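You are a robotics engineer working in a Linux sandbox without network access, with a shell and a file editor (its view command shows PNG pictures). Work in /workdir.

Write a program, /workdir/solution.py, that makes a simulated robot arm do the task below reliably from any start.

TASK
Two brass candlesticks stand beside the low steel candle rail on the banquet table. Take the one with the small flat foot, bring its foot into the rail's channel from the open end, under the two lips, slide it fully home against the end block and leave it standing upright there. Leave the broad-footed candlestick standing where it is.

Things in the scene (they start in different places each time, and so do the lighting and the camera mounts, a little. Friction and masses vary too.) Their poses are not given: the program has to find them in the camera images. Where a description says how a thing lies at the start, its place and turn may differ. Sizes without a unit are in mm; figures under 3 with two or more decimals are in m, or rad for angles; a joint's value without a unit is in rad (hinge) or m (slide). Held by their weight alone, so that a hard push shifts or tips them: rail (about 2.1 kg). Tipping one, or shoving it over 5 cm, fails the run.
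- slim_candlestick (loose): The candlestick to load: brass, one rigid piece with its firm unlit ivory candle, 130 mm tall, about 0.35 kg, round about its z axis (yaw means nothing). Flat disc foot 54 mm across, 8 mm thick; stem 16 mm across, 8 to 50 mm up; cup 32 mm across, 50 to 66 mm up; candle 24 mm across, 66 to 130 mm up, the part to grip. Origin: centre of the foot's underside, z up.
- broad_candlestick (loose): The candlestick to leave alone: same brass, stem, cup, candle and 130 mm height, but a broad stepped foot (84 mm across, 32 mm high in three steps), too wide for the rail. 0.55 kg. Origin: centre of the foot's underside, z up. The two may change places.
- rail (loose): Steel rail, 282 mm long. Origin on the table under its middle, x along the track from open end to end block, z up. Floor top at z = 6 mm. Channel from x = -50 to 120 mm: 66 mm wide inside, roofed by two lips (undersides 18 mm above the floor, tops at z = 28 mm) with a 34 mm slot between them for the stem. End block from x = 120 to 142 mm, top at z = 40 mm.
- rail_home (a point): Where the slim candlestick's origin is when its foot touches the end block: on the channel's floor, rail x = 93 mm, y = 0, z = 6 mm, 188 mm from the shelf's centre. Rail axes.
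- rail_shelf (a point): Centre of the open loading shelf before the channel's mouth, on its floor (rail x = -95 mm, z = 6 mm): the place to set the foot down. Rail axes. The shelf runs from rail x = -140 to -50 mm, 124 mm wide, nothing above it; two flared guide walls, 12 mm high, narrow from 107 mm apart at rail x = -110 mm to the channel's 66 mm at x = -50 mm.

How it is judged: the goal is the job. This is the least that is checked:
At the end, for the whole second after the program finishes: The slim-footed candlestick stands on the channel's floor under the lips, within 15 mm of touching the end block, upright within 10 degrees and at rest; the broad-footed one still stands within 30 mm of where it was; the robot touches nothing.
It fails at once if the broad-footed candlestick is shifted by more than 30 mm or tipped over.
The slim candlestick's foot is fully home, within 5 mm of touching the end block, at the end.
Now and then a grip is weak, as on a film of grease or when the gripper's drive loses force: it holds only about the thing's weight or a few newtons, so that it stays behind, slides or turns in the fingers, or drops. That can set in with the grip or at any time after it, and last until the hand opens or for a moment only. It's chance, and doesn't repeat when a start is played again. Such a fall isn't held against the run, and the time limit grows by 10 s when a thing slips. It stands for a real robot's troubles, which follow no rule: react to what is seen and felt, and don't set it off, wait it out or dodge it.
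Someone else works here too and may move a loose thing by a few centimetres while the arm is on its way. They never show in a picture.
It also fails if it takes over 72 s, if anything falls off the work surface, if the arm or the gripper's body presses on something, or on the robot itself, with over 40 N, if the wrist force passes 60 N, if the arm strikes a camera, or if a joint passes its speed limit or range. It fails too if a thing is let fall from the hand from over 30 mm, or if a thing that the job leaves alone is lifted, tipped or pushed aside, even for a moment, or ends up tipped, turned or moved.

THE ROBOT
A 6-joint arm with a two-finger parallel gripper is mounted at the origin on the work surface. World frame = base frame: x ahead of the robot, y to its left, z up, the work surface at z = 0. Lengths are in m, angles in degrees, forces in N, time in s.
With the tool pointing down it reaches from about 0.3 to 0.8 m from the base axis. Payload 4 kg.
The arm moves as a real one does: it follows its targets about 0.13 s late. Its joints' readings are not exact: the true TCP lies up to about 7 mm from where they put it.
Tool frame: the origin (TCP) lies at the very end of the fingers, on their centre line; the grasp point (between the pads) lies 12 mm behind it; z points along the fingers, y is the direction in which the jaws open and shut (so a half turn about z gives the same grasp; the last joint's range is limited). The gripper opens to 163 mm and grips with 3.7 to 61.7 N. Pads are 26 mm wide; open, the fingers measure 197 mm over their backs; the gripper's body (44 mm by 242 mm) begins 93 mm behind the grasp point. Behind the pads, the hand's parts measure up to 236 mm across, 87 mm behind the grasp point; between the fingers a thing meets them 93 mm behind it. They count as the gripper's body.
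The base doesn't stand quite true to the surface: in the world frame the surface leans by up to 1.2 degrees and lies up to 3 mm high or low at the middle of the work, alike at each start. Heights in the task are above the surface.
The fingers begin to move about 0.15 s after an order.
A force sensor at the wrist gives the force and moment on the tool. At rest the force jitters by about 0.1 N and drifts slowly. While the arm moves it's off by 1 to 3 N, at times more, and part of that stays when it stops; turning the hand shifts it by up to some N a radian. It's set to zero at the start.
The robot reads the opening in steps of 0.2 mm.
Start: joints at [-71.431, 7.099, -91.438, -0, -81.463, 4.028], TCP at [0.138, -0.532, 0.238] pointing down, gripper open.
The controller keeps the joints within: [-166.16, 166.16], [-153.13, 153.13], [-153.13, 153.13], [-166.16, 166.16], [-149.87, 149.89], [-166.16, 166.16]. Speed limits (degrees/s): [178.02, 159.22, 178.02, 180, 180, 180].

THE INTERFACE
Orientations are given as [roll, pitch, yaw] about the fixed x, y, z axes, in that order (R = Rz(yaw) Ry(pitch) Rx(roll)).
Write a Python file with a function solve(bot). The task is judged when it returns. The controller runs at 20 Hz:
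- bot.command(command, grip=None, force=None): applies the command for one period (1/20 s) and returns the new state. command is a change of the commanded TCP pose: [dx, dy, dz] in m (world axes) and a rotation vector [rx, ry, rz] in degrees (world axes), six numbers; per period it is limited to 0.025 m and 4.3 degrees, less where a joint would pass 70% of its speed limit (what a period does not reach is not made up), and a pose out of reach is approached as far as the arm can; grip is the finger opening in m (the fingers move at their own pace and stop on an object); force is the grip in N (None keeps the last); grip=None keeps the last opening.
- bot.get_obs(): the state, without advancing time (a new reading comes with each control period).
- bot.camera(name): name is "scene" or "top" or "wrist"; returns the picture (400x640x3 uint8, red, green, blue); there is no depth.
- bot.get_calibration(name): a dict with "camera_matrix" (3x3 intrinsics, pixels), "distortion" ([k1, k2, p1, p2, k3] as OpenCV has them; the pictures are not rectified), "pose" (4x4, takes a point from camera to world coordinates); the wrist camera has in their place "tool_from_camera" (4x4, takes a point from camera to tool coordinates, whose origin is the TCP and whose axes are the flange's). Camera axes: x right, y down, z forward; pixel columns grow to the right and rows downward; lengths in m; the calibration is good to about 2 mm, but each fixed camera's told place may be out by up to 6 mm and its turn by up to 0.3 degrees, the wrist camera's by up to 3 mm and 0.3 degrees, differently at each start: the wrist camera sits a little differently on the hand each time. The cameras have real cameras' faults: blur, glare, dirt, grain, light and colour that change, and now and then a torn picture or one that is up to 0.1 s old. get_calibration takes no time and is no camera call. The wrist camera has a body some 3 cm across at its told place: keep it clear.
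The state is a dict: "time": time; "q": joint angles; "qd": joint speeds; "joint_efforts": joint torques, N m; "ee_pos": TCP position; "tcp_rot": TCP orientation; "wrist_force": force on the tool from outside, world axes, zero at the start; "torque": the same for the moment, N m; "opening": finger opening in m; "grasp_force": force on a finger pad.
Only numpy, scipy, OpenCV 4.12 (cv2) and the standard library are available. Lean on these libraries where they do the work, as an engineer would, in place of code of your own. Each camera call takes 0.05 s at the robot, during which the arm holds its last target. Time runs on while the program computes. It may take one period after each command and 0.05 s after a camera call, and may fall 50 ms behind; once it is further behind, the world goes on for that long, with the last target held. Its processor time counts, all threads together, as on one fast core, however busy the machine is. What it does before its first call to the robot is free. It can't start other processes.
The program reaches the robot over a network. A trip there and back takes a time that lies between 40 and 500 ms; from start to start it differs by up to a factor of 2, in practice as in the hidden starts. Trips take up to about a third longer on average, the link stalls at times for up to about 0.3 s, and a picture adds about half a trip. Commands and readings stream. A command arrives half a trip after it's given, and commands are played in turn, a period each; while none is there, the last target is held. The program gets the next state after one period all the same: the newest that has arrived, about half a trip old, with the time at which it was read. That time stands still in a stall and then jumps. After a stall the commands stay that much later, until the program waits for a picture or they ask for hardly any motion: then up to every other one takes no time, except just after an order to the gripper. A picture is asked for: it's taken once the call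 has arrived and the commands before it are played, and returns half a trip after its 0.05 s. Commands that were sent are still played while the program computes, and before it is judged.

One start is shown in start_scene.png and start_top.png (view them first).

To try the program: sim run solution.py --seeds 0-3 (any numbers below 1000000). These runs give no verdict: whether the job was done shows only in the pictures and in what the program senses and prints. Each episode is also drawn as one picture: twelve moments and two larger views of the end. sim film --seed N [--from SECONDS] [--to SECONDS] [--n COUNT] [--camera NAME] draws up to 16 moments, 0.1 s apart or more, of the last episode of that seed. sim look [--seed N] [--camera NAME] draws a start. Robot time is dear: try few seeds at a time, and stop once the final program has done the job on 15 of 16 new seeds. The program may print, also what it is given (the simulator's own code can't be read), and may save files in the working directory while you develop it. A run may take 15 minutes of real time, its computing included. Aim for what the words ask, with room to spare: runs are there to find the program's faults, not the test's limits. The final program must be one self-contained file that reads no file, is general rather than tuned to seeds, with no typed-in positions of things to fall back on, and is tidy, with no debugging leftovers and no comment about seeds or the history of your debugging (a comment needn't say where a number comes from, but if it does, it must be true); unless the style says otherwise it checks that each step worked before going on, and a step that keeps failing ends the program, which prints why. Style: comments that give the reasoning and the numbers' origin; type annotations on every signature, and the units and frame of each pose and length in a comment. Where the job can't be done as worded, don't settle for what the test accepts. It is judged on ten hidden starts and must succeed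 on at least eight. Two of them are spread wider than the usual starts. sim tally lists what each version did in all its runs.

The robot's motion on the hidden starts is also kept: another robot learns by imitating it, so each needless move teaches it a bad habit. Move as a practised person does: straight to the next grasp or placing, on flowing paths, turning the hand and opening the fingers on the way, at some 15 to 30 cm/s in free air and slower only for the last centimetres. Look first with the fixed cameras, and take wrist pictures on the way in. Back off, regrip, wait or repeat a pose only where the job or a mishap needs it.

View /workdir/start_scene.png

View /workdir/start_top.png

```bash
cd /workdir; ls -la; sim --help; sim run --help; sim film --help; sim look --help; nproc; python3 -V
```

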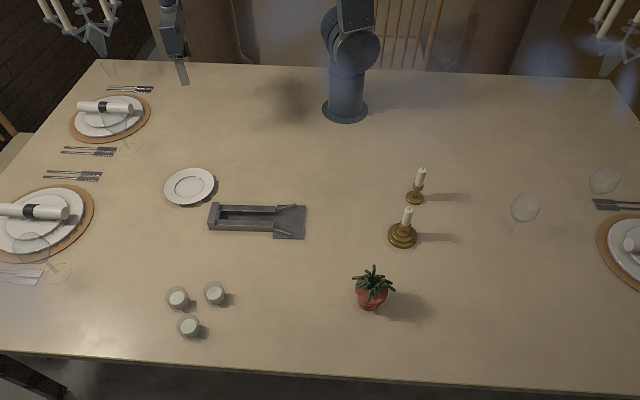

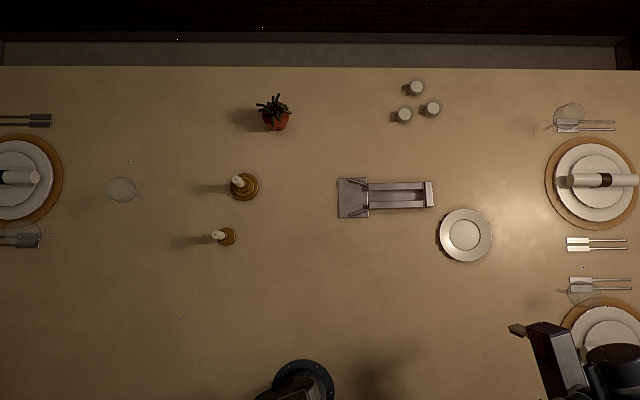

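```text
total 684
drwxr-xr-x  3 agent agent   4096 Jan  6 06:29 .
drwxr-xr-x 23 root  root    4096 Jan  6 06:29 ..
drwxr-xr-x  2 agent agent   4096 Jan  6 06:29 pics
-rw-r--r--  1 agent agent 335227 Jan  1  1970 start_scene.png
-rw-r--r--  1 agent agent 348564 Jan  1  1970 start_top.png
usage: sim [-h] {run,look,film,tally} ...

positional arguments:
  {run,look,film,tally}

options:
  -h, --help            show this help message and exit
usage: sim run [-h] [--seeds SEEDS] [--film] program

positional arguments:
  program

options:
  -h, --help     show this help message and exit
  --seeds SEEDS
  --film
usage: sim film [-h] [--seed SEED] [--from START] [--to STOP] [--n N]
                [--camera CAMERA]

options:
  -h, --help       show this help message and exit
  --seed SEED
  --from START
  --to STOP
  --n N
  --camera CAMERA
usage: sim look [-h] [--seed SEED] [--camera CAMERA]

options:
  -h, --help       show this help message and exit
  --seed SEED
  --camera CAMERA
4
Python 3.13.15
```

```bash
cd /workdir; for s in 1 2 3; do sim look --seed $s; done; sim look --seed 1 --camera wrist; ls -la pics; sim tally; python3 -c "import matplotlib"; pip list 2>/dev/null
```

```text
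picture: /workdir/pics/look_1.png
picture: /workdir/pics/look_2.png
picture: /workdir/pics/look_3.png
picture: /workdir/pics/look_4.png
total 1196
drwxr-xr-x 2 agent agent   4096 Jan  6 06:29 .
drwxr-xr-x 3 agent agent   4096 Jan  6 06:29 ..
-rw-r--r-- 1 agent agent 312776 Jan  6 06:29 look_1.png
-rw-r--r-- 1 agent agent 310883 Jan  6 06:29 look_2.png
-rw-r--r-- 1 agent agent 306214 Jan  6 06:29 look_3.png
-rw-r--r-- 1 agent agent 280574 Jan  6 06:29 look_4.png
no runs yet
Traceback (most recent call last):
  File "<string>", line 1, in <module>
    import matplotlib
ModuleNotFoundError: No module named 'matplotlib'
```

View /workdir/pics/look_1.png

View /workdir/pics/look_2.png

View /workdir/pics/look_4.png

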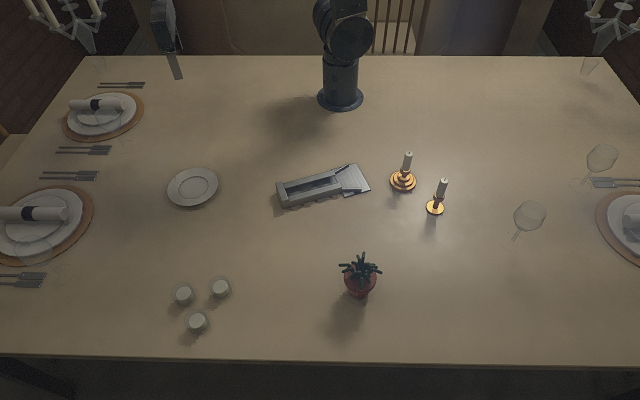

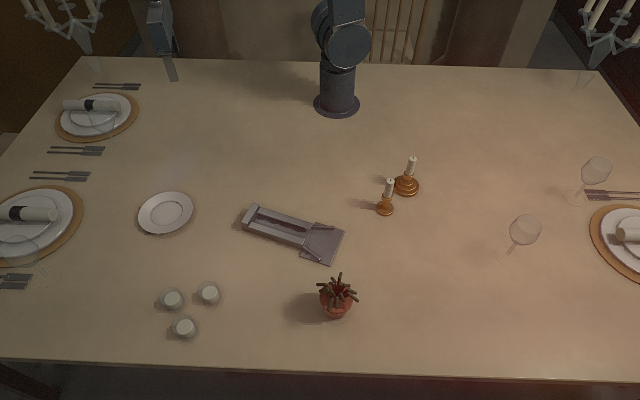

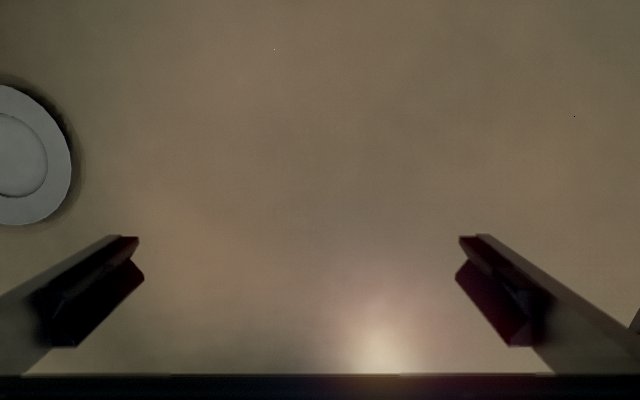

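```bash
cd /workdir; mkdir -p data; cat > cap.py <<'E'
import numpy as np, pickle, time, os
def solve(bot):
    d={}
    o=bot.get_obs(); print(o)
    for n in ("top","scene","wrist"):
        d[n]=bot.camera(n); d[n+"_cal"]=bot.get_calibration(n); print(n,bot.get_obs()["time"])
    d["obs"]=o
    k=len(os.listdir("/workdir/data"))
    pickle.dump(d,open(f"/workdir/data/s_{time.time_ns()}.pk","wb"))
    np.set_printoptions(precision=4,suppress=True)
    if k==0:
        for n in ("top","scene","wrist"): print(d[n+"_cal"])
E
time sim run cap.py --seeds 0-11; ls data
```

```text
seed 0: ran (2.53 s)
  peaks (forces smoothed over 0.04 s; joint_speed as a share of its limit): {'wrist_N': 0.02, 'joint_speed': 0.0}
  printed:
    {'time': 0.0, 'q': array([-7.14312714e+01,  7.12445211e+00, -9.15038712e+01,  2.62605398e-03,
           -8.14631979e+01,  4.02765914e+00]), 'qd': array([ 0.0636124 , -0.03746445, -0.13364284, -0.06174266, -0.09822105,
           -0.00505044]), 'joint_efforts': array([ 5.56367433e-01, -2.85785824e+01,  2.35166903e+01, -7.93894483e-01,
            8.61927739e-03,  2.18164751e-03]), 'ee_pos': array([ 0.13795009, -0.5318809 ,  0.23766982]), 'tcp_rot': array([ 1.79996162e+02,  9.14775601e-02, -7.54593255e+01]), 'wrist_force': array([0., 0., 0.]), 'torque': array([-8.95985228e-05, -1.26067984e-03,  7.62598346e-04]), 'grasp_force': 0.0, 'opening': 0.16326200000000002}
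    top 0.2667
    scene 0.6917
    wrist 1.1083
seed 1: ran (2.78 s)
  peaks (forces smoothed over 0.04 s; joint_speed as a share of its limit): {'wrist_N': 0.02, 'joint_speed': 0.0}
  printed:
    {'time': 0.0, 'q': array([-7.14311621e+01,  7.12455226e+00, -9.15040236e+01,  2.51728307e-03,
           -8.14631671e+01,  4.02794818e+00]), 'qd': array([-0.02461792,  0.02473177, -0.11482484, -0.01395167,  0.14729639,
            0.10627596]), 'joint_efforts': array([ 5.57554514e-01, -2.85857607e+01,  2.35193996e+01, -7.93081536e-01,
            1.46683797e-02,  5.08967215e-03]), 'ee_pos': array([ 0.13795017, -0.53187988,  0.23766762]), 'tcp_rot': array([ 1.79996038e+02,  9.16911076e-02, -7.54594891e+01]), 'wrist_force': array([0., 0., 0.]), 'torque': array([0.014612  , 0.00974077, 0.00550596]), 'grasp_force': 0.0, 'opening': 0.16326200000000002}
    top 0.325
    scene 0.8417
    wrist 1.3167
seed 2: ran (2.58 s)
  peaks (forces smoothed over 0.04 s; joint_speed as a share of its limit): {'wrist_N': 0.02, 'joint_speed': 0.0}
  printed:
    {'time': 0.0, 'q': array([-7.14310150e+01,  7.12455600e+00, -9.15039533e+01,  2.61586383e-03,
           -8.14632860e+01,  4.02803584e+00]), 'qd': array([-0.04052863, -0.05492794,  0.07526277,  0.0373926 ,  0.085474  ,
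           -0.09886677]), 'joint_efforts': array([ 5.56387098e-01, -2.85905860e+01,  2.35164764e+01, -7.94003612e-01,
            9.11598984e-03, -3.95119153e-03]), 'ee_pos': array([ 0.13795202, -0.53187913,  0.23766811]), 'tcp_rot': array([ 1.79996132e+02,  9.17501667e-02, -7.54594444e+01]), 'wrist_force': array([0., 0., 0.]), 'torque': array([-0.00022431,  0.0021228 ,  0.00160079]), 'grasp_force': 0.0, 'opening': 0.16326200000000002}
    top 0.3167
    scene 0.725
    wrist 1.1
    {'camera_matrix': array([[385.0167,   0.    , 322.5444],
           [  0.    , 385.1333, 201.2722],
           [  0.    ,   0.    ,   1.    ]]), 'distortion': array([ 0.0059, -0.0444, -0.0001, -0.0001,  0.03  ]), 'pose': array([[ 0.0019, -0.9957,  0.0926,  0.4191],
           [-0.9997,  0.0002,  0.023 , -0.047 ],
           [-0.0229, -0.0926, -0.9954,  1.1705],
           [ 0.    ,  0.    ,  0.    ,  1.    ]])}
    {'camera_matrix': array([[385.0167,   0.    , 322.5444],
           [  0.    , 385.1333, 201.2722],
           [  0.    ,   0.    ,   1.    ]]), 'distortion': array([ 0.0059, -0.0444, -0.0001, -0.0001,  0.03  ]), 'pose': array([[-0.0351,  0.7622, -0.6464,  1.2682],
           [ 0.9994,  0.0308, -0.018 , -0.0101],
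           [ 0.0061, -0.6466, -0.7628,  0.914 ],
           [ 0.    ,  0.    ,  0.    ,  1.    ]])}
    {'camera_matrix': array([[362.5583,   0.    , 317.525 ],
           [  0.    , 361.6   , 202.5333],
           [  0.    ,   0.    ,   1.    ]]), 'distortion': array([-0.0511,  0.0548, -0.    ,  0.0004, -0.0177]), 'tool_from_camera': array([[-0.0003, -0.9685, -0.2491,  0.0735],
           [ 1.    , -0.0002, -0.0008,  0.0083],
           [ 0.0007, -0.2491,  0.9685, -0.1746],
           [ 0.    ,  0.    ,  0.    ,  1.    ]])}
seed 3: ran (2.74 s)
  peaks (forces smoothed over 0.04 s; joint_speed as a share of its limit): {'wrist_N': 0.02, 'joint_speed': 0.0}
  printed:
    {'time': 0.0, 'q': array([-7.14311210e+01,  7.12453634e+00, -9.15040624e+01,  2.60344554e-03,
           -8.14630200e+01,  4.02789060e+00]), 'qd': array([-0.06154048,  0.06598882,  0.00809032,  0.06279036, -0.01704074,
           -0.06890456]), 'joint_efforts': array([ 5.51805447e-01, -2.85986930e+01,  2.35152431e+01, -7.87862195e-01,
            1.16991654e-02, -7.93021174e-04]), 'ee_pos': array([ 0.13795122, -0.53188018,  0.23766735]), 'tcp_rot': array([ 1.79996132e+02,  9.15732707e-02, -7.54594032e+01]), 'wrist_force': array([0., 0., 0.]), 'torque': array([-0.01150321,  0.00180172,  0.00876919]), 'grasp_force': 0.0, 'opening': 0.16326200000000002}
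    top 0.325
    scene 0.85
    wrist 1.3167
seed 4: ran (2.66 s)
  peaks (forces smoothed over 0.04 s; joint_speed as a share of its limit): {'wrist_N': 0.02, 'joint_speed': 0.0}
  printed:
    {'time': 0.0, 'q': array([-7.14311364e+01,  7.12455686e+00, -9.15039841e+01,  2.69106595e-03,
           -8.14631443e+01,  4.02788315e+00]), 'qd': array([-0.01413369,  0.03245333, -0.04216336, -0.06559292, -0.05072396,
            0.02529931]), 'joint_efforts': array([ 5.55432433e-01, -2.85948333e+01,  2.35152186e+01, -7.91832786e-01,
            4.22042127e-03, -3.00355994e-03]), 'ee_pos': array([ 0.13795151, -0.53187986,  0.23766776]), 'tcp_rot': array([ 1.79996214e+02,  9.16457065e-02, -7.54594241e+01]), 'wrist_force': array([0., 0., 0.]), 'torque': array([ 0.00204058, -0.00381656,  0.01785965]), 'grasp_force': 0.0, 'opening': 0.16326200000000002}
    top 0.35
    scene 0.7917
    wrist 1.2333
seed 5: ran (3.04 s)
  peaks (forces smoothed over 0.04 s; joint_speed as a share of its limit): {'wrist_N': 0.02, 'joint_speed': 0.0}
  printed:
    {'time': 0.0, 'q': array([-7.14311128e+01,  7.12444099e+00, -9.15040126e+01,  2.43680372e-03,
           -8.14631235e+01,  4.02774584e+00]), 'qd': array([ 0.0344803 ,  0.13689432, -0.06807535, -0.12251852,  0.04748712,
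           -0.00705651]), 'joint_efforts': array([ 5.55973902e-01, -2.86048662e+01,  2.35097357e+01, -7.89309720e-01,
            2.75119724e-03,  2.54053934e-03]), 'ee_pos': array([ 0.13795033, -0.53188035,  0.23766886]), 'tcp_rot': array([ 1.79995971e+02,  9.15201109e-02, -7.54592255e+01]), 'wrist_force': array([0., 0., 0.]), 'torque': array([-0.01718796, -0.0060452 , -0.00146637]), 'grasp_force': 0.0, 'opening': 0.16326200000000002}
    top 0.4917
    scene 1.05
    wrist 1.5917
seed 6: ran (2.39 s)
  peaks (forces smoothed over 0.04 s; joint_speed as a share of its limit): {'wrist_N': 0.02, 'joint_speed': 0.0}
  printed:
    {'time': 0.0, 'q': array([-7.14312812e+01,  7.12442304e+00, -9.15040165e+01,  2.55656577e-03,
           -8.14633223e+01,  4.02801698e+00]), 'qd': array([-0.06916298,  0.11224332,  0.00352688, -0.07566703, -0.03271072,
            0.03481791]), 'joint_efforts': array([ 5.53730222e-01, -2.85954111e+01,  2.35161142e+01, -7.86702852e-01,
            1.43549185e-02,  2.43980296e-03]), 'ee_pos': array([ 0.13794905, -0.53187938,  0.23766889]), 'tcp_rot': array([ 1.79996076e+02,  9.17127088e-02, -7.54596829e+01]), 'wrist_force': array([0., 0., 0.]), 'torque': array([ 0.00212592, -0.01150246,  0.00793137]), 'grasp_force': 0.0, 'opening': 0.16326200000000002}
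    top 0.2583
    scene 0.6167
    wrist 0.95
seed 7: ran (3.03 s)
  peaks (forces smoothed over 0.04 s; joint_speed as a share of its limit): {'wrist_N': 0.02, 'joint_speed': 0.0}
  printed:
    {'time': 0.0, 'q': array([-7.14312412e+01,  7.12456059e+00, -9.15040398e+01,  2.39483959e-03,
           -8.14631434e+01,  4.02778123e+00]), 'qd': array([-0.05106701,  0.00706011,  0.00086877,  0.00284881,  0.11395934,
           -0.07880141]), 'joint_efforts': array([ 5.55290291e-01, -2.85892392e+01,  2.35116773e+01, -7.81482323e-01,
            4.92150581e-03, -7.62078991e-03]), 'ee_pos': array([ 0.13794876, -0.53188033,  0.23766752]), 'tcp_rot': array([ 1.79995918e+02,  9.16834852e-02, -7.54593831e+01]), 'wrist_force': array([0., 0., 0.]), 'torque': array([ 0.01355478, -0.00472462, -0.01251518]), 'grasp_force': 0.0, 'opening': 0.16326200000000002}
    top 0.425
    scene 1.025
    wrist 1.55
seed 8: ran (2.88 s)
  peaks (forces smoothed over 0.04 s; joint_speed as a share of its limit): {'wrist_N': 0.02, 'joint_speed': 0.0}
  printed:
    {'time': 0.0, 'q': array([-7.14311552e+01,  7.12448543e+00, -9.15042113e+01,  2.67738853e-03,
           -8.14630685e+01,  4.02805115e+00]), 'qd': array([-0.04428794,  0.04357599,  0.00018213, -0.00690627,  0.01072823,
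            0.02607583]), 'joint_efforts': array([ 5.54467510e-01, -2.85998133e+01,  2.35071216e+01, -7.81648598e-01,
            3.54242996e-03, -1.93210223e-03]), 'ee_pos': array([ 0.1379509 , -0.53187886,  0.23766646]), 'tcp_rot': array([ 1.79996195e+02,  9.17244917e-02, -7.54596090e+01]), 'wrist_force': array([0., 0., 0.]), 'torque': array([-0.01288548,  0.00451277,  0.00273631]), 'grasp_force': 0.0, 'opening': 0.16326200000000002}
    top 0.4
    scene 0.9583
    wrist 1.425
seed 9: ran (2.27 s)
  peaks (forces smoothed over 0.04 s; joint_speed as a share of its limit): {'wrist_N': 0.02, 'joint_speed': 0.0}
  printed:
    {'time': 0.0, 'q': array([-7.14310237e+01,  7.12439814e+00, -9.15038426e+01,  2.81089083e-03,
           -8.14633168e+01,  4.02796308e+00]), 'qd': array([-0.09132619, -0.03813797, -0.04345335, -0.01666009,  0.02997585,
           -0.06604325]), 'joint_efforts': array([ 5.51825117e-01, -2.85918433e+01,  2.35166802e+01, -7.96747822e-01,
            3.73725530e-03,  7.16917225e-03]), 'ee_pos': array([ 0.13795327, -0.53187951,  0.23767042]), 'tcp_rot': array([ 1.79996341e+02,  9.15266345e-02, -7.54594092e+01]), 'wrist_force': array([0., 0., 0.]), 'torque': array([ 0.00278666, -0.00690543, -0.00653396]), 'grasp_force': 0.0, 'opening': 0.16326200000000002}
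    top 0.2333
    scene 0.5667
    wrist 0.8667
seed 10: ran (2.86 s)
  peaks (forces smoothed over 0.04 s; joint_speed as a share of its limit): {'wrist_N': 0.02, 'joint_speed': 0.0}
  printed:
    {'time': 0.0, 'q': array([-7.14311635e+01,  7.12466597e+00, -9.15040140e+01,  2.68249839e-03,
           -8.14631130e+01,  4.02780003e+00]), 'qd': array([ 0.04120772,  0.0400141 ,  0.07331628, -0.05163565,  0.04003096,
            0.00108735]), 'joint_efforts': array([ 5.51986346e-01, -2.85970846e+01,  2.35111385e+01, -7.86929153e-01,
            1.61511150e-02,  2.12928949e-04]), 'ee_pos': array([ 0.13795116, -0.53187981,  0.23766647]), 'tcp_rot': array([ 1.79996198e+02,  9.17525581e-02, -7.54593669e+01]), 'wrist_force': array([0., 0., 0.]), 'torque': array([-0.01210018,  0.00779067,  0.006647  ]), 'grasp_force': 0.0, 'opening': 0.16326200000000002}
    top 0.35
    scene 0.8333
    wrist 1.375
seed 11: ran (2.48 s)
  peaks (forces smoothed over 0.04 s; joint_speed as a share of its limit): {'wrist_N': 0.02, 'joint_speed': 0.0}
  printed:
    {'time': 0.0, 'q': array([-7.14310300e+01,  7.12451521e+00, -9.15041679e+01,  2.32707016e-03,
           -8.14631103e+01,  4.02803971e+00]), 'qd': array([ 0.05243266, -0.03162213, -0.11978836, -0.11631803, -0.01079084,
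           -0.03396922]), 'joint_efforts': array([ 5.51467619e-01, -2.85973709e+01,  2.35078164e+01, -7.82209631e-01,
            1.12981675e-02, -1.15822513e-02]), 'ee_pos': array([ 0.13795012, -0.5318793 ,  0.23766689]), 'tcp_rot': array([ 1.79995847e+02,  9.17282107e-02, -7.54594203e+01]), 'wrist_force': array([0., 0., 0.]), 'torque': array([ 0.00791781, -0.01463399, -0.01306951]), 'grasp_force': 0.0, 'opening': 0.16326200000000002}
    top 0.2917
    scene 0.6917
    wrist 1.0833
12 run
s_1799216996087201409.pk
s_1799216996410026850.pk
s_1799216996613550598.pk
s_1799216996872758222.pk
s_1799217000837151166.pk
s_1799217000916043071.pk
s_1799217001294050629.pk
s_1799217001346311185.pk
s_1799217005661197298.pk
s_1799217005749811943.pk
s_1799217005924139063.pk
s_1799217006084713303.pk

real	0m14.577s
user	0m0.014s
sys	0m0.013s
```

```bash
cd /workdir; cat > view.py <<'E'
import pickle,glob,cv2,numpy as np
D=[pickle.load(open(f,'rb')) for f in sorted(glob.glob('data/s_*.pk'))]
for n,(x0,x1,y0,y1) in (("top",(170,480,120,290)),("scene",(180,490,125,295))):
    ims=[cv2.resize(d[n][y0:y1,x0:x1,::-1],None,fx=2,fy=2,interpolation=cv2.INTER_CUBIC) for d in D]
    cv2.imwrite(f'm_{n}.png',np.vstack([np.hstack(ims[i:i+3]) for i in range(0,12,3)]))
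np.set_printoptions(precision=3,suppress=True)
for d in D: print(d['top_cal']['pose'][:3,3],d['scene_cal']['pose'][:3,3],d['wrist_cal']['tool_from_camera'][:3,3],d['wrist_cal']['tool_from_camera'][:3,2],d['top_cal']['camera_matrix'][0,0])
E
python3 view.py
```

View /workdir/m_top.png

View /workdir/m_scene.png

```text
[ 0.419 -0.047  1.171] [ 1.268 -0.01   0.914] [ 0.073  0.008 -0.175] [-0.249 -0.001  0.968] 385.01666666666665
[ 0.421 -0.018  1.169] [ 1.28  -0.016  0.92 ] [ 0.073  0.008 -0.175] [-0.249 -0.001  0.968] 385.01666666666665
[ 0.449 -0.05   1.203] [ 1.285 -0.01   0.914] [ 0.073  0.008 -0.175] [-0.249 -0.001  0.968] 385.01666666666665
[ 0.422 -0.039  1.187] [ 1.296 -0.036  0.919] [ 0.073  0.008 -0.175] [-0.249 -0.001  0.968] 385.01666666666665
[ 0.438 -0.047  1.193] [ 1.309 -0.02   0.908] [ 0.073  0.008 -0.175] [-0.249 -0.001  0.968] 385.01666666666665
[ 0.426 -0.039  1.201] [ 1.308 -0.015  0.915] [ 0.073  0.008 -0.175] [-0.249 -0.001  0.968] 385.01666666666665
[ 0.417 -0.034  1.167] [ 1.298 -0.008  0.924] [ 0.073  0.008 -0.175] [-0.249 -0.001  0.968] 385.01666666666665
[ 0.406 -0.039  1.178] [ 1.27  -0.03   0.895] [ 0.073  0.008 -0.175] [-0.249 -0.001  0.968] 385.01666666666665
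[ 0.436 -0.044  1.186] [ 1.267 -0.016  0.923] [ 0.073  0.008 -0.175] [-0.249 -0.001  0.968] 385.01666666666665
[ 0.418 -0.046  1.19 ] [ 1.306 -0.023  0.896] [ 0.073  0.008 -0.175] [-0.249 -0.001  0.968] 385.01666666666665
[ 0.422 -0.025  1.203] [1.295 0.003 0.913] [ 0.073  0.008 -0.175] [-0.249 -0.001  0.968] 385.01666666666665
[ 0.433 -0.037  1.203] [ 1.278 -0.021  0.927] [ 0.073  0.008 -0.175] [-0.249 -0.001  0.968] 385.01666666666665
```

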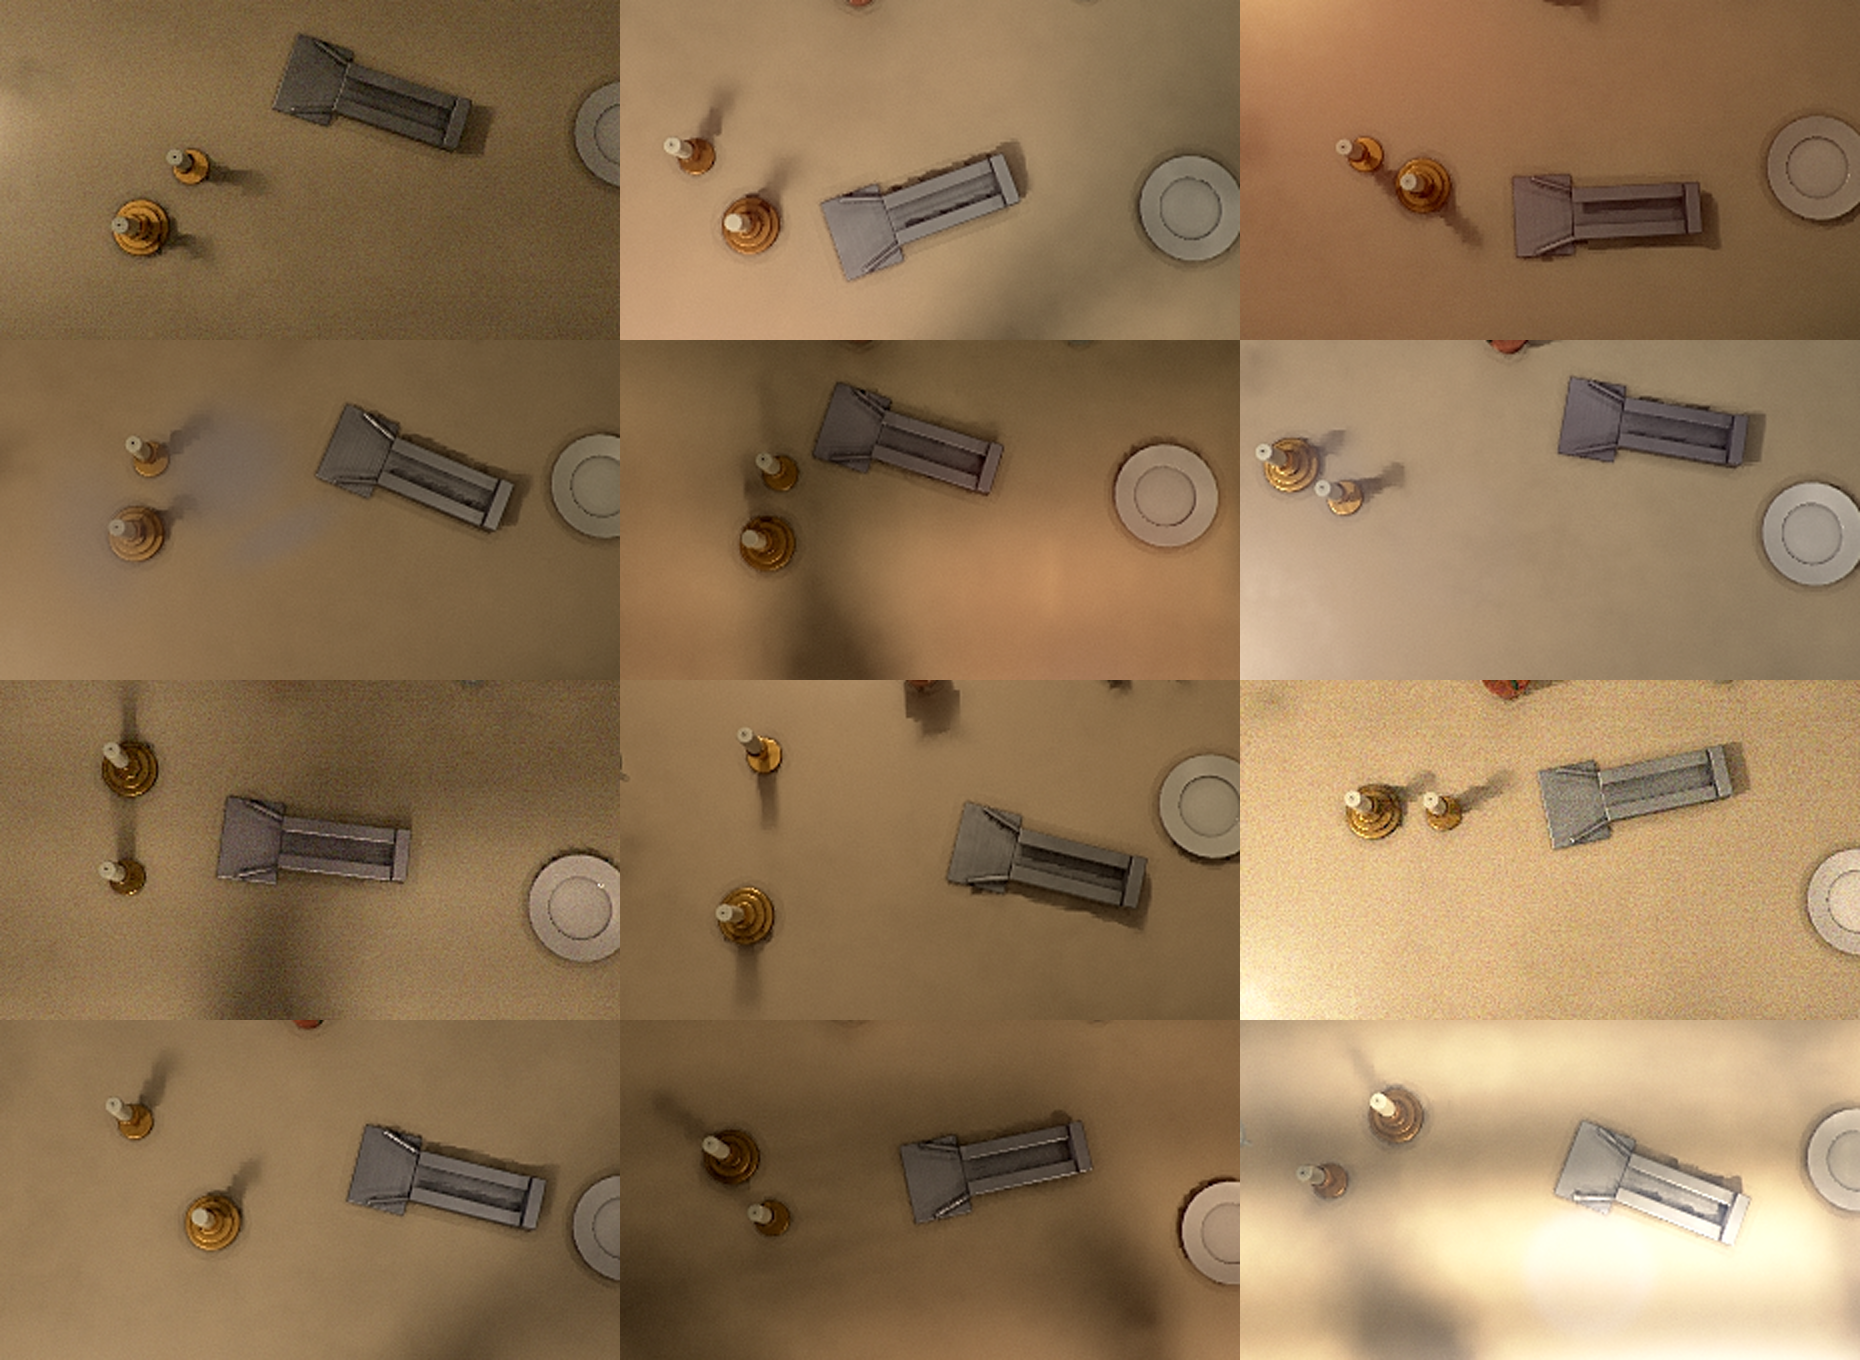

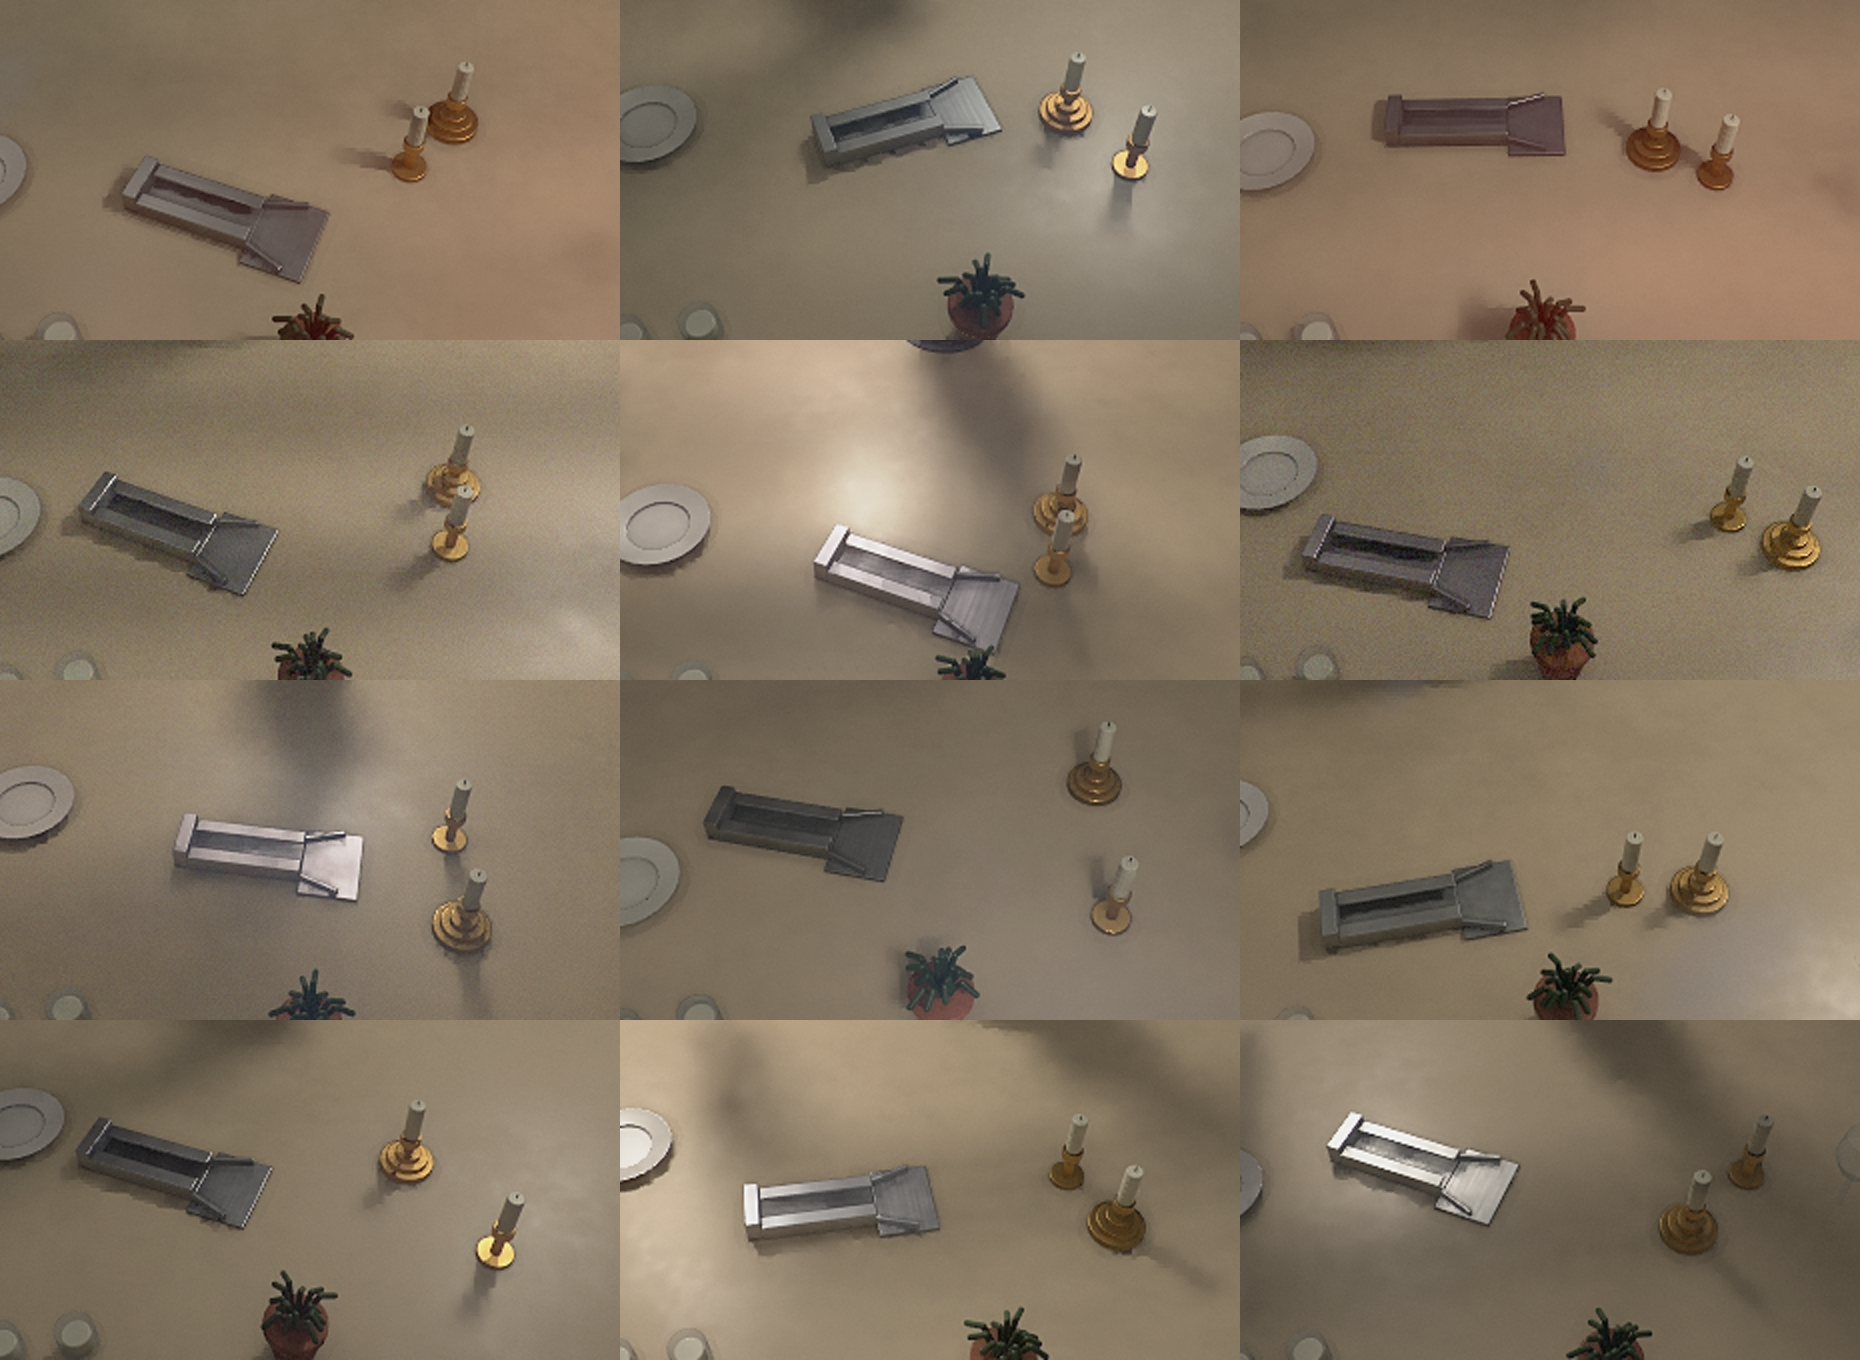

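```bash
cd /workdir; cat > per0.py <<'E'
import numpy as np, cv2, time
from scipy.spatial.transform import Rotation as Rot
mm=1e-3
class View:
    def __init__(s,img,cal,pose):
        s.K=np.array(cal['camera_matrix']); s.pose=np.array(pose); s.eye=s.pose[:3,3]
        s.P=s.K@np.linalg.inv(s.pose)[:3]
        s.img=cv2.undistort(img,s.K,np.array(cal['distortion']))
        L=np.log(cv2.GaussianBlur(s.img.astype(np.float32),(0,0),0.8)+15)
        L=cv2.transform(L,np.array([[.33,.34,.33],[1,0,-1],[.5,-1,.5]],np.float32))
        gx=cv2.Sobel(L,-1,1,0,scale=1/8); gy=cv2.Sobel(L,-1,0,1,scale=1/8)
        one=np.ones((1,3),np.float32)
        xx,yy,xy=[cv2.transform(a,one) for a in (gx*gx,gy*gy,gx*gy)]
        tr=xx+yy; eps=6*np.median(tr[::4,::4])+1e-4
        s.f=cv2.merge([(xx-yy)/(tr+eps),2*xy/(tr+eps)])
        s.fb=cv2.GaussianBlur(s.f,(0,0),0.8)
    def proj(s,p):
        h=p@s.P[:,:3].T+s.P[:,3]; return h[...,:2]/h[...,2:]
    def score(s,p,t,off):
        d=s.proj(p+t*1e-3)-s.proj(p); a=2*np.arctan2(d[:,0],-d[:,1])
        h=(p@s.P[:,:3].T+s.P[:,3]).astype(np.float32); o=(off@s.P[:,:3].T).astype(np.float32)
        w=1/(o[:,2,None]+h[:,2])
        f=cv2.remap(s.fb,(o[:,0,None]+h[:,0])*w,(o[:,1,None]+h[:,1])*w,cv2.INTER_NEAREST)
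        return f.reshape(len(off),-1)@np.c_[np.cos(a),np.sin(a)].astype(np.float32).ravel()/len(p)
STEPS=np.r_[1,2,np.arange(3,150,3)]*mm
def visible(m,p,eye):
    d=eye-p; d/=np.linalg.norm(d,axis=1)[:,None]
    return ~m.inside(p[:,None]+d[:,None]*STEPS[:,None]).any(1)
class Stick:
    def __init__(s,prof): s.prof=np.array(prof)*mm
    def inside(s,q):
        r=np.hypot(q[...,0],q[...,1]); z=q[...,2]
        return np.any([(r<R-2e-4)&(z>a-1e-4)&(z<b-2e-4) for R,a,b in s.prof],0)
    def edges(s,eye,ds):
        P=[];T=[]
        az=np.arctan2(eye[1],eye[0]); rho=np.hypot(*eye[:2])
        for R,a,b in s.prof:
            th=np.arange(0,2*np.pi,ds/R)
            for z in ([a,b] if a==0 or a==0.05 else [b]):
                P.append(np.c_[R*np.cos(th),R*np.sin(th),th*0+z]); T.append(np.c_[-np.sin(th),np.cos(th),th*0])
            if rho>R:
                z=np.arange(a+ds/2,b,ds)
                for th in az+np.arccos(R/rho)*np.array([-1,1]):
                    P.append(np.c_[z*0+R*np.cos(th),z*0+R*np.sin(th),z]); T.append(np.tile([0,0,1.],(len(z),1)))
        P=np.vstack(P);T=np.vstack(T); v=visible(s,P,eye); return P[v],T[v]
TOP=[(16,50,66),(12,66,130)]
SLIM=Stick([(27,0,8),(8,8,50)]+TOP); BROAD=Stick([(42,0,12),(32,12,22),(21,22,32),(8,32,50)]+TOP)
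class Rail:
    def __init__(s,W=41):
        s.box=np.array([[-140,-62,0,-50,62,6],[-50,-W,0,120,W,6],[-50,33,0,120,W,28],[-50,-W,0,120,-33,28],[-50,17,24,120,W,28],[-50,-W,24,120,-17,28],[120,-W,0,142,W,40]])*mm
        L=[]
        for y in (1,-1):
            L+=[[-140,62*y,6,-50,62*y,6],[-50,62*y,6,-50,W*y,6],[-50,W*y,28,120,W*y,28],[-50,17*y,28,120,17*y,28],[-50,W*y,0,142,W*y,0],[-50,17*y,28,-50,W*y,28],[120,W*y,40,142,W*y,40],[-110,56*y,18,-50,36*y,18]]
        L+=[[-140,-62,6,-140,62,6],[120,-W,40,120,W,40],[142,-W,40,142,W,40],[142,-W,0,142,W,0]]
        s.L=np.array(L).reshape(-1,2,3)*mm
    def inside(s,q):
        return np.any([((q>b[:3]+1e-4)&(q<b[3:]-1e-4)).all(-1) for b in s.box],0)
    def edges(s,eye,ds):
        P=[];T=[]
        for a,b in s.L:
            l=np.linalg.norm(b-a);n=max(1,round(l/ds)); P.append(a+(b-a)*((np.arange(n)+.5)/n)[:,None]); T.append(np.tile((b-a)/l,(n,1)))
        P=np.vstack(P);T=np.vstack(T); v=visible(s,P,eye); return P[v],T[v]
RAIL=Rail()
def wedges(m,v,pos,R,ds):
    p,t=m.edges((v.eye-pos)@R,ds); return p@R.T+pos,t@R.T
def grid(c,hx,hy,st):
    X,Y=np.meshgrid(np.arange(-hx,hx+1e-9,st),np.arange(-hy,hy+1e-9,st)); return np.c_[X.ravel(),Y.ravel(),X.ravel()*0]+c
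def Rz(a): return Rot.from_euler('z',a).as_matrix()
def find(top,scene):
    out={}
    c=np.array([.55,0,0]); G=grid(c,.25,.45,.005)
    for n,m in (('slim',SLIM),('broad',BROAD)):
        S=[v.score(*wedges(m,v,c,np.eye(3),.006),G-c) for v in (top,scene)]
        s=S[0]+S[1]; cands=[]
        for k in range(5):
            i=s.argmax(); g=G[i]; s=np.where(np.linalg.norm(G-g,axis=1)<.03,-9,s)
            H=grid(g,.012,.012,.0015); r=[]
            for v in (top,scene):
                q=v.score(*wedges(m,v,g,np.eye(3),.003),H-g); r.append((q.max(),H[q.argmax()]))
            cands.append((r[0][0]+r[1][0],r))
        cands.sort(key=lambda x:-x[0]); out[n]=cands
    best=(-9,)
    G=grid(c,.25,.35,.005)
    p,t=RAIL.edges(np.array([0,0,1.2]),.02)
    for a in np.radians(np.arange(0,360,4)):
        R=Rz(a); q=top.score(p@R.T+c,t@R.T,G-c)
        if q.max()>best[0]: best=(q.max(),G[q.argmax()],a)
    out['rail']=best
    return out
def draw(v,items,z=3):
    im=cv2.resize(v.img[...,::-1],None,fx=z,fy=z,interpolation=cv2.INTER_CUBIC)
    for m,pos,R in items:
        for u in (v.proj(wedges(m,v,pos,R,.003)[0])+.5)*z-.5: cv2.circle(im,tuple(np.round(u).astype(int)),0,(0,255,0),-1)
    return im
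if __name__=='__main__':
    import pickle,glob
    np.set_printoptions(precision=3,suppress=True)
    for f in sorted(glob.glob('data/s_*.pk')):
        d=pickle.load(open(f,'rb')); t=time.process_time()
        V=[View(d[n],d[n+'_cal'],d[n+'_cal']['pose']) for n in ('top','scene')]
        o=find(*V); print('t',time.process_time()-t,o['rail'][:2],np.degrees(o['rail'][2]))
        for n in('slim','broad'): print('  ',n,[ (round(float(c[1][0][0]),2),round(float(c[1][1][0]),2),c[1][0][1][:2]) for c in o[n][:3]],o[n][0][1][1][1]-o[n][0][1][0][1])
E
python3 per0.py
```

```text
t 1.980189926 (np.float32(0.57733464), array([ 0.625, -0.12 ,  0.   ])) 252.0
   slim [(0.43, 0.57, array([0.523, 0.154])), (0.39, 0.27, array([0.433, 0.231])), (0.26, 0.34, array([0.41 , 0.224]))] [-0.005  0.005  0.   ]
   broad [(0.5, 0.54, array([0.432, 0.229])), (0.17, 0.36, array([0.412, 0.228])), (0.2, 0.23, array([0.522, 0.152]))] [-0.006  0.003  0.   ]
t 1.9254616100000002 (np.float32(0.7792279), array([ 0.465, -0.05 ,  0.   ])) 292.0
   slim [(0.55, 0.63, array([0.544, 0.292])), (0.56, 0.35, array([0.44, 0.21])), (0.3, 0.24, array([0.808, 0.047]))] [ 0.014 -0.009  0.   ]
   broad [(0.63, 0.55, array([0.44 , 0.208])), (0.33, 0.24, array([0.544, 0.29 ])), (0.26, 0.24, array([0.805, 0.049]))] [ 0.012 -0.011  0.   ]
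t 1.8997722499999998 (np.float32(0.67351174), array([ 0.44 , -0.145,  0.   ])) 276.0
   slim [(0.41, 0.58, array([0.524, 0.229])), (0.54, 0.34, array([0.48 , 0.145])), (0.33, 0.17, array([0.476, 0.121]))] [0.006 0.003 0.   ]
   broad [(0.6, 0.56, array([0.479, 0.14 ])), (0.25, 0.27, array([0.528, 0.232])), (0.28, 0.18, array([0.523, 0.213]))] [0.003 0.    0.   ]
t 1.8983012400000003 (np.float32(0.77627474), array([ 0.58 , -0.215,  0.   ])) 248.0
   slim [(0.5, 0.51, array([0.602, 0.194])), (0.4, 0.26, array([0.488, 0.218])), (0.31, 0.14, array([0.483, 0.197]))] [-0.001  0.002  0.   ]
   broad [(0.49, 0.34, array([0.487, 0.214])), (0.29, 0.18, array([0.607, 0.197])), (0.35, 0.1, array([0.486, 0.197]))] [-0.005  0.     0.   ]
t 1.8468943400000004 (np.float32(0.7280639), array([ 0.64, -0.03,  0.  ])) 252.0
   slim [(0.63, 0.57, array([0.605, 0.169])), (0.65, 0.26, array([0.498, 0.192])), (0.41, 0.16, array([0.493, 0.172]))] [0. 0. 0.]
   broad [(0.7, 0.44, array([0.498, 0.19 ])), (0.4, 0.26, array([0.605, 0.169])), (0.25, 0.13, array([0.679, 0.055]))] [-0.008  0.     0.   ]
t 1.7378176199999995 (np.float32(0.7809559), array([ 0.645, -0.22 ,  0.   ])) 260.0
   slim [(0.42, 0.47, array([0.54 , 0.255])), (0.37, 0.28, array([0.59 , 0.337])), (0.34, 0.2, array([0.794, 0.004]))] [ 0.001 -0.002  0.   ]
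   broad [(0.52, 0.47, array([0.59 , 0.337])), (0.37, 0.18, array([0.808, 0.007])), (0.29, 0.16, array([0.543, 0.255]))] [0.004 0.    0.   ]
t 1.81138097 (np.float32(0.5366371), array([ 0.545, -0.065,  0.   ])) 264.0
   slim [(0.47, 0.52, array([0.494, 0.212])), (0.39, 0.33, array([0.66 , 0.217])), (0.18, 0.25, array([0.678, 0.202]))] [0.002 0.    0.   ]
   broad [(0.5, 0.45, array([0.659, 0.215])), (0.15, 0.34, array([0.68 , 0.204])), (0.2, 0.23, array([0.494, 0.211]))] [ 0.005 -0.002  0.   ]
t 1.6449525900000008 (np.float32(0.7881463), array([ 0.515, -0.21 ,  0.   ])) 256.0
   slim [(0.48, 0.6, array([0.669, 0.229])), (0.53, 0.34, array([0.421, 0.245])), (0.29, 0.27, array([0.397, 0.237]))] [0.005 0.003 0.   ]
   broad [(0.61, 0.53, array([0.422, 0.243])), (0.46, 0.3, array([0.42 , 0.232])), (0.31, 0.28, array([0.666, 0.226]))] [0.    0.005 0.   ]
t 1.6929298559999992 (np.float32(0.4545423), array([ 0.635, -0.165,  0.   ])) 284.0
   slim [(0.41, 0.61, array([0.597, 0.127])), (0.33, 0.3, array([0.6 , 0.24])), (0.13, 0.15, array([0.648, 0.115]))] [-0.004 -0.002  0.   ]
   broad [(0.39, 0.53, array([0.598, 0.235])), (0.18, 0.23, array([0.597, 0.128])), (0.1, 0.25, array([0.792, 0.04 ]))] [-0.007  0.     0.   ]
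t 1.7677580500000012 (np.float32(0.735423), array([ 0.53, -0.23,  0.  ])) 252.0
   slim [(0.51, 0.64, array([0.645, 0.247])), (0.53, 0.37, array([0.484, 0.132])), (0.32, 0.16, array([0.497, 0.108]))] [0.009 0.002 0.   ]
   broad [(0.66, 0.55, array([0.482, 0.129])), (0.3, 0.25, array([0.646, 0.248])), (0.2, 0.26, array([ 0.802, -0.033]))] [0.008 0.002 0.   ]
t 1.73410509 (np.float32(0.71997935), array([ 0.565, -0.155,  0.   ])) 284.0
   slim [(0.71, 0.52, array([0.475, 0.192])), (0.65, 0.29, array([0.572, 0.263])), (0.05, 0.08, array([ 0.339, -0.368]))] [0.012 0.002 0.   ]
   broad [(0.69, 0.56, array([0.571, 0.261])), (0.47, 0.23, array([0.476, 0.193])), (0.19, 0.09, array([ 0.58 , -0.237]))] [ 0.013 -0.003  0.   ]
t 1.8908365200000006 (np.float32(0.6826729), array([ 0.5 , -0.19,  0.  ])) 248.0
   slim [(0.4, 0.53, array([0.515, 0.307])), (0.51, 0.24, array([0.617, 0.207])), (0.23, 0.16, array([0.628, 0.178]))] [ 0.01  -0.003  0.   ]
   broad [(0.59, 0.55, array([0.617, 0.207])), (0.28, 0.3, array([0.514, 0.308])), (0.17, 0.14, array([ 0.535, -0.103]))] [ 0.009 -0.006  0.   ]
```

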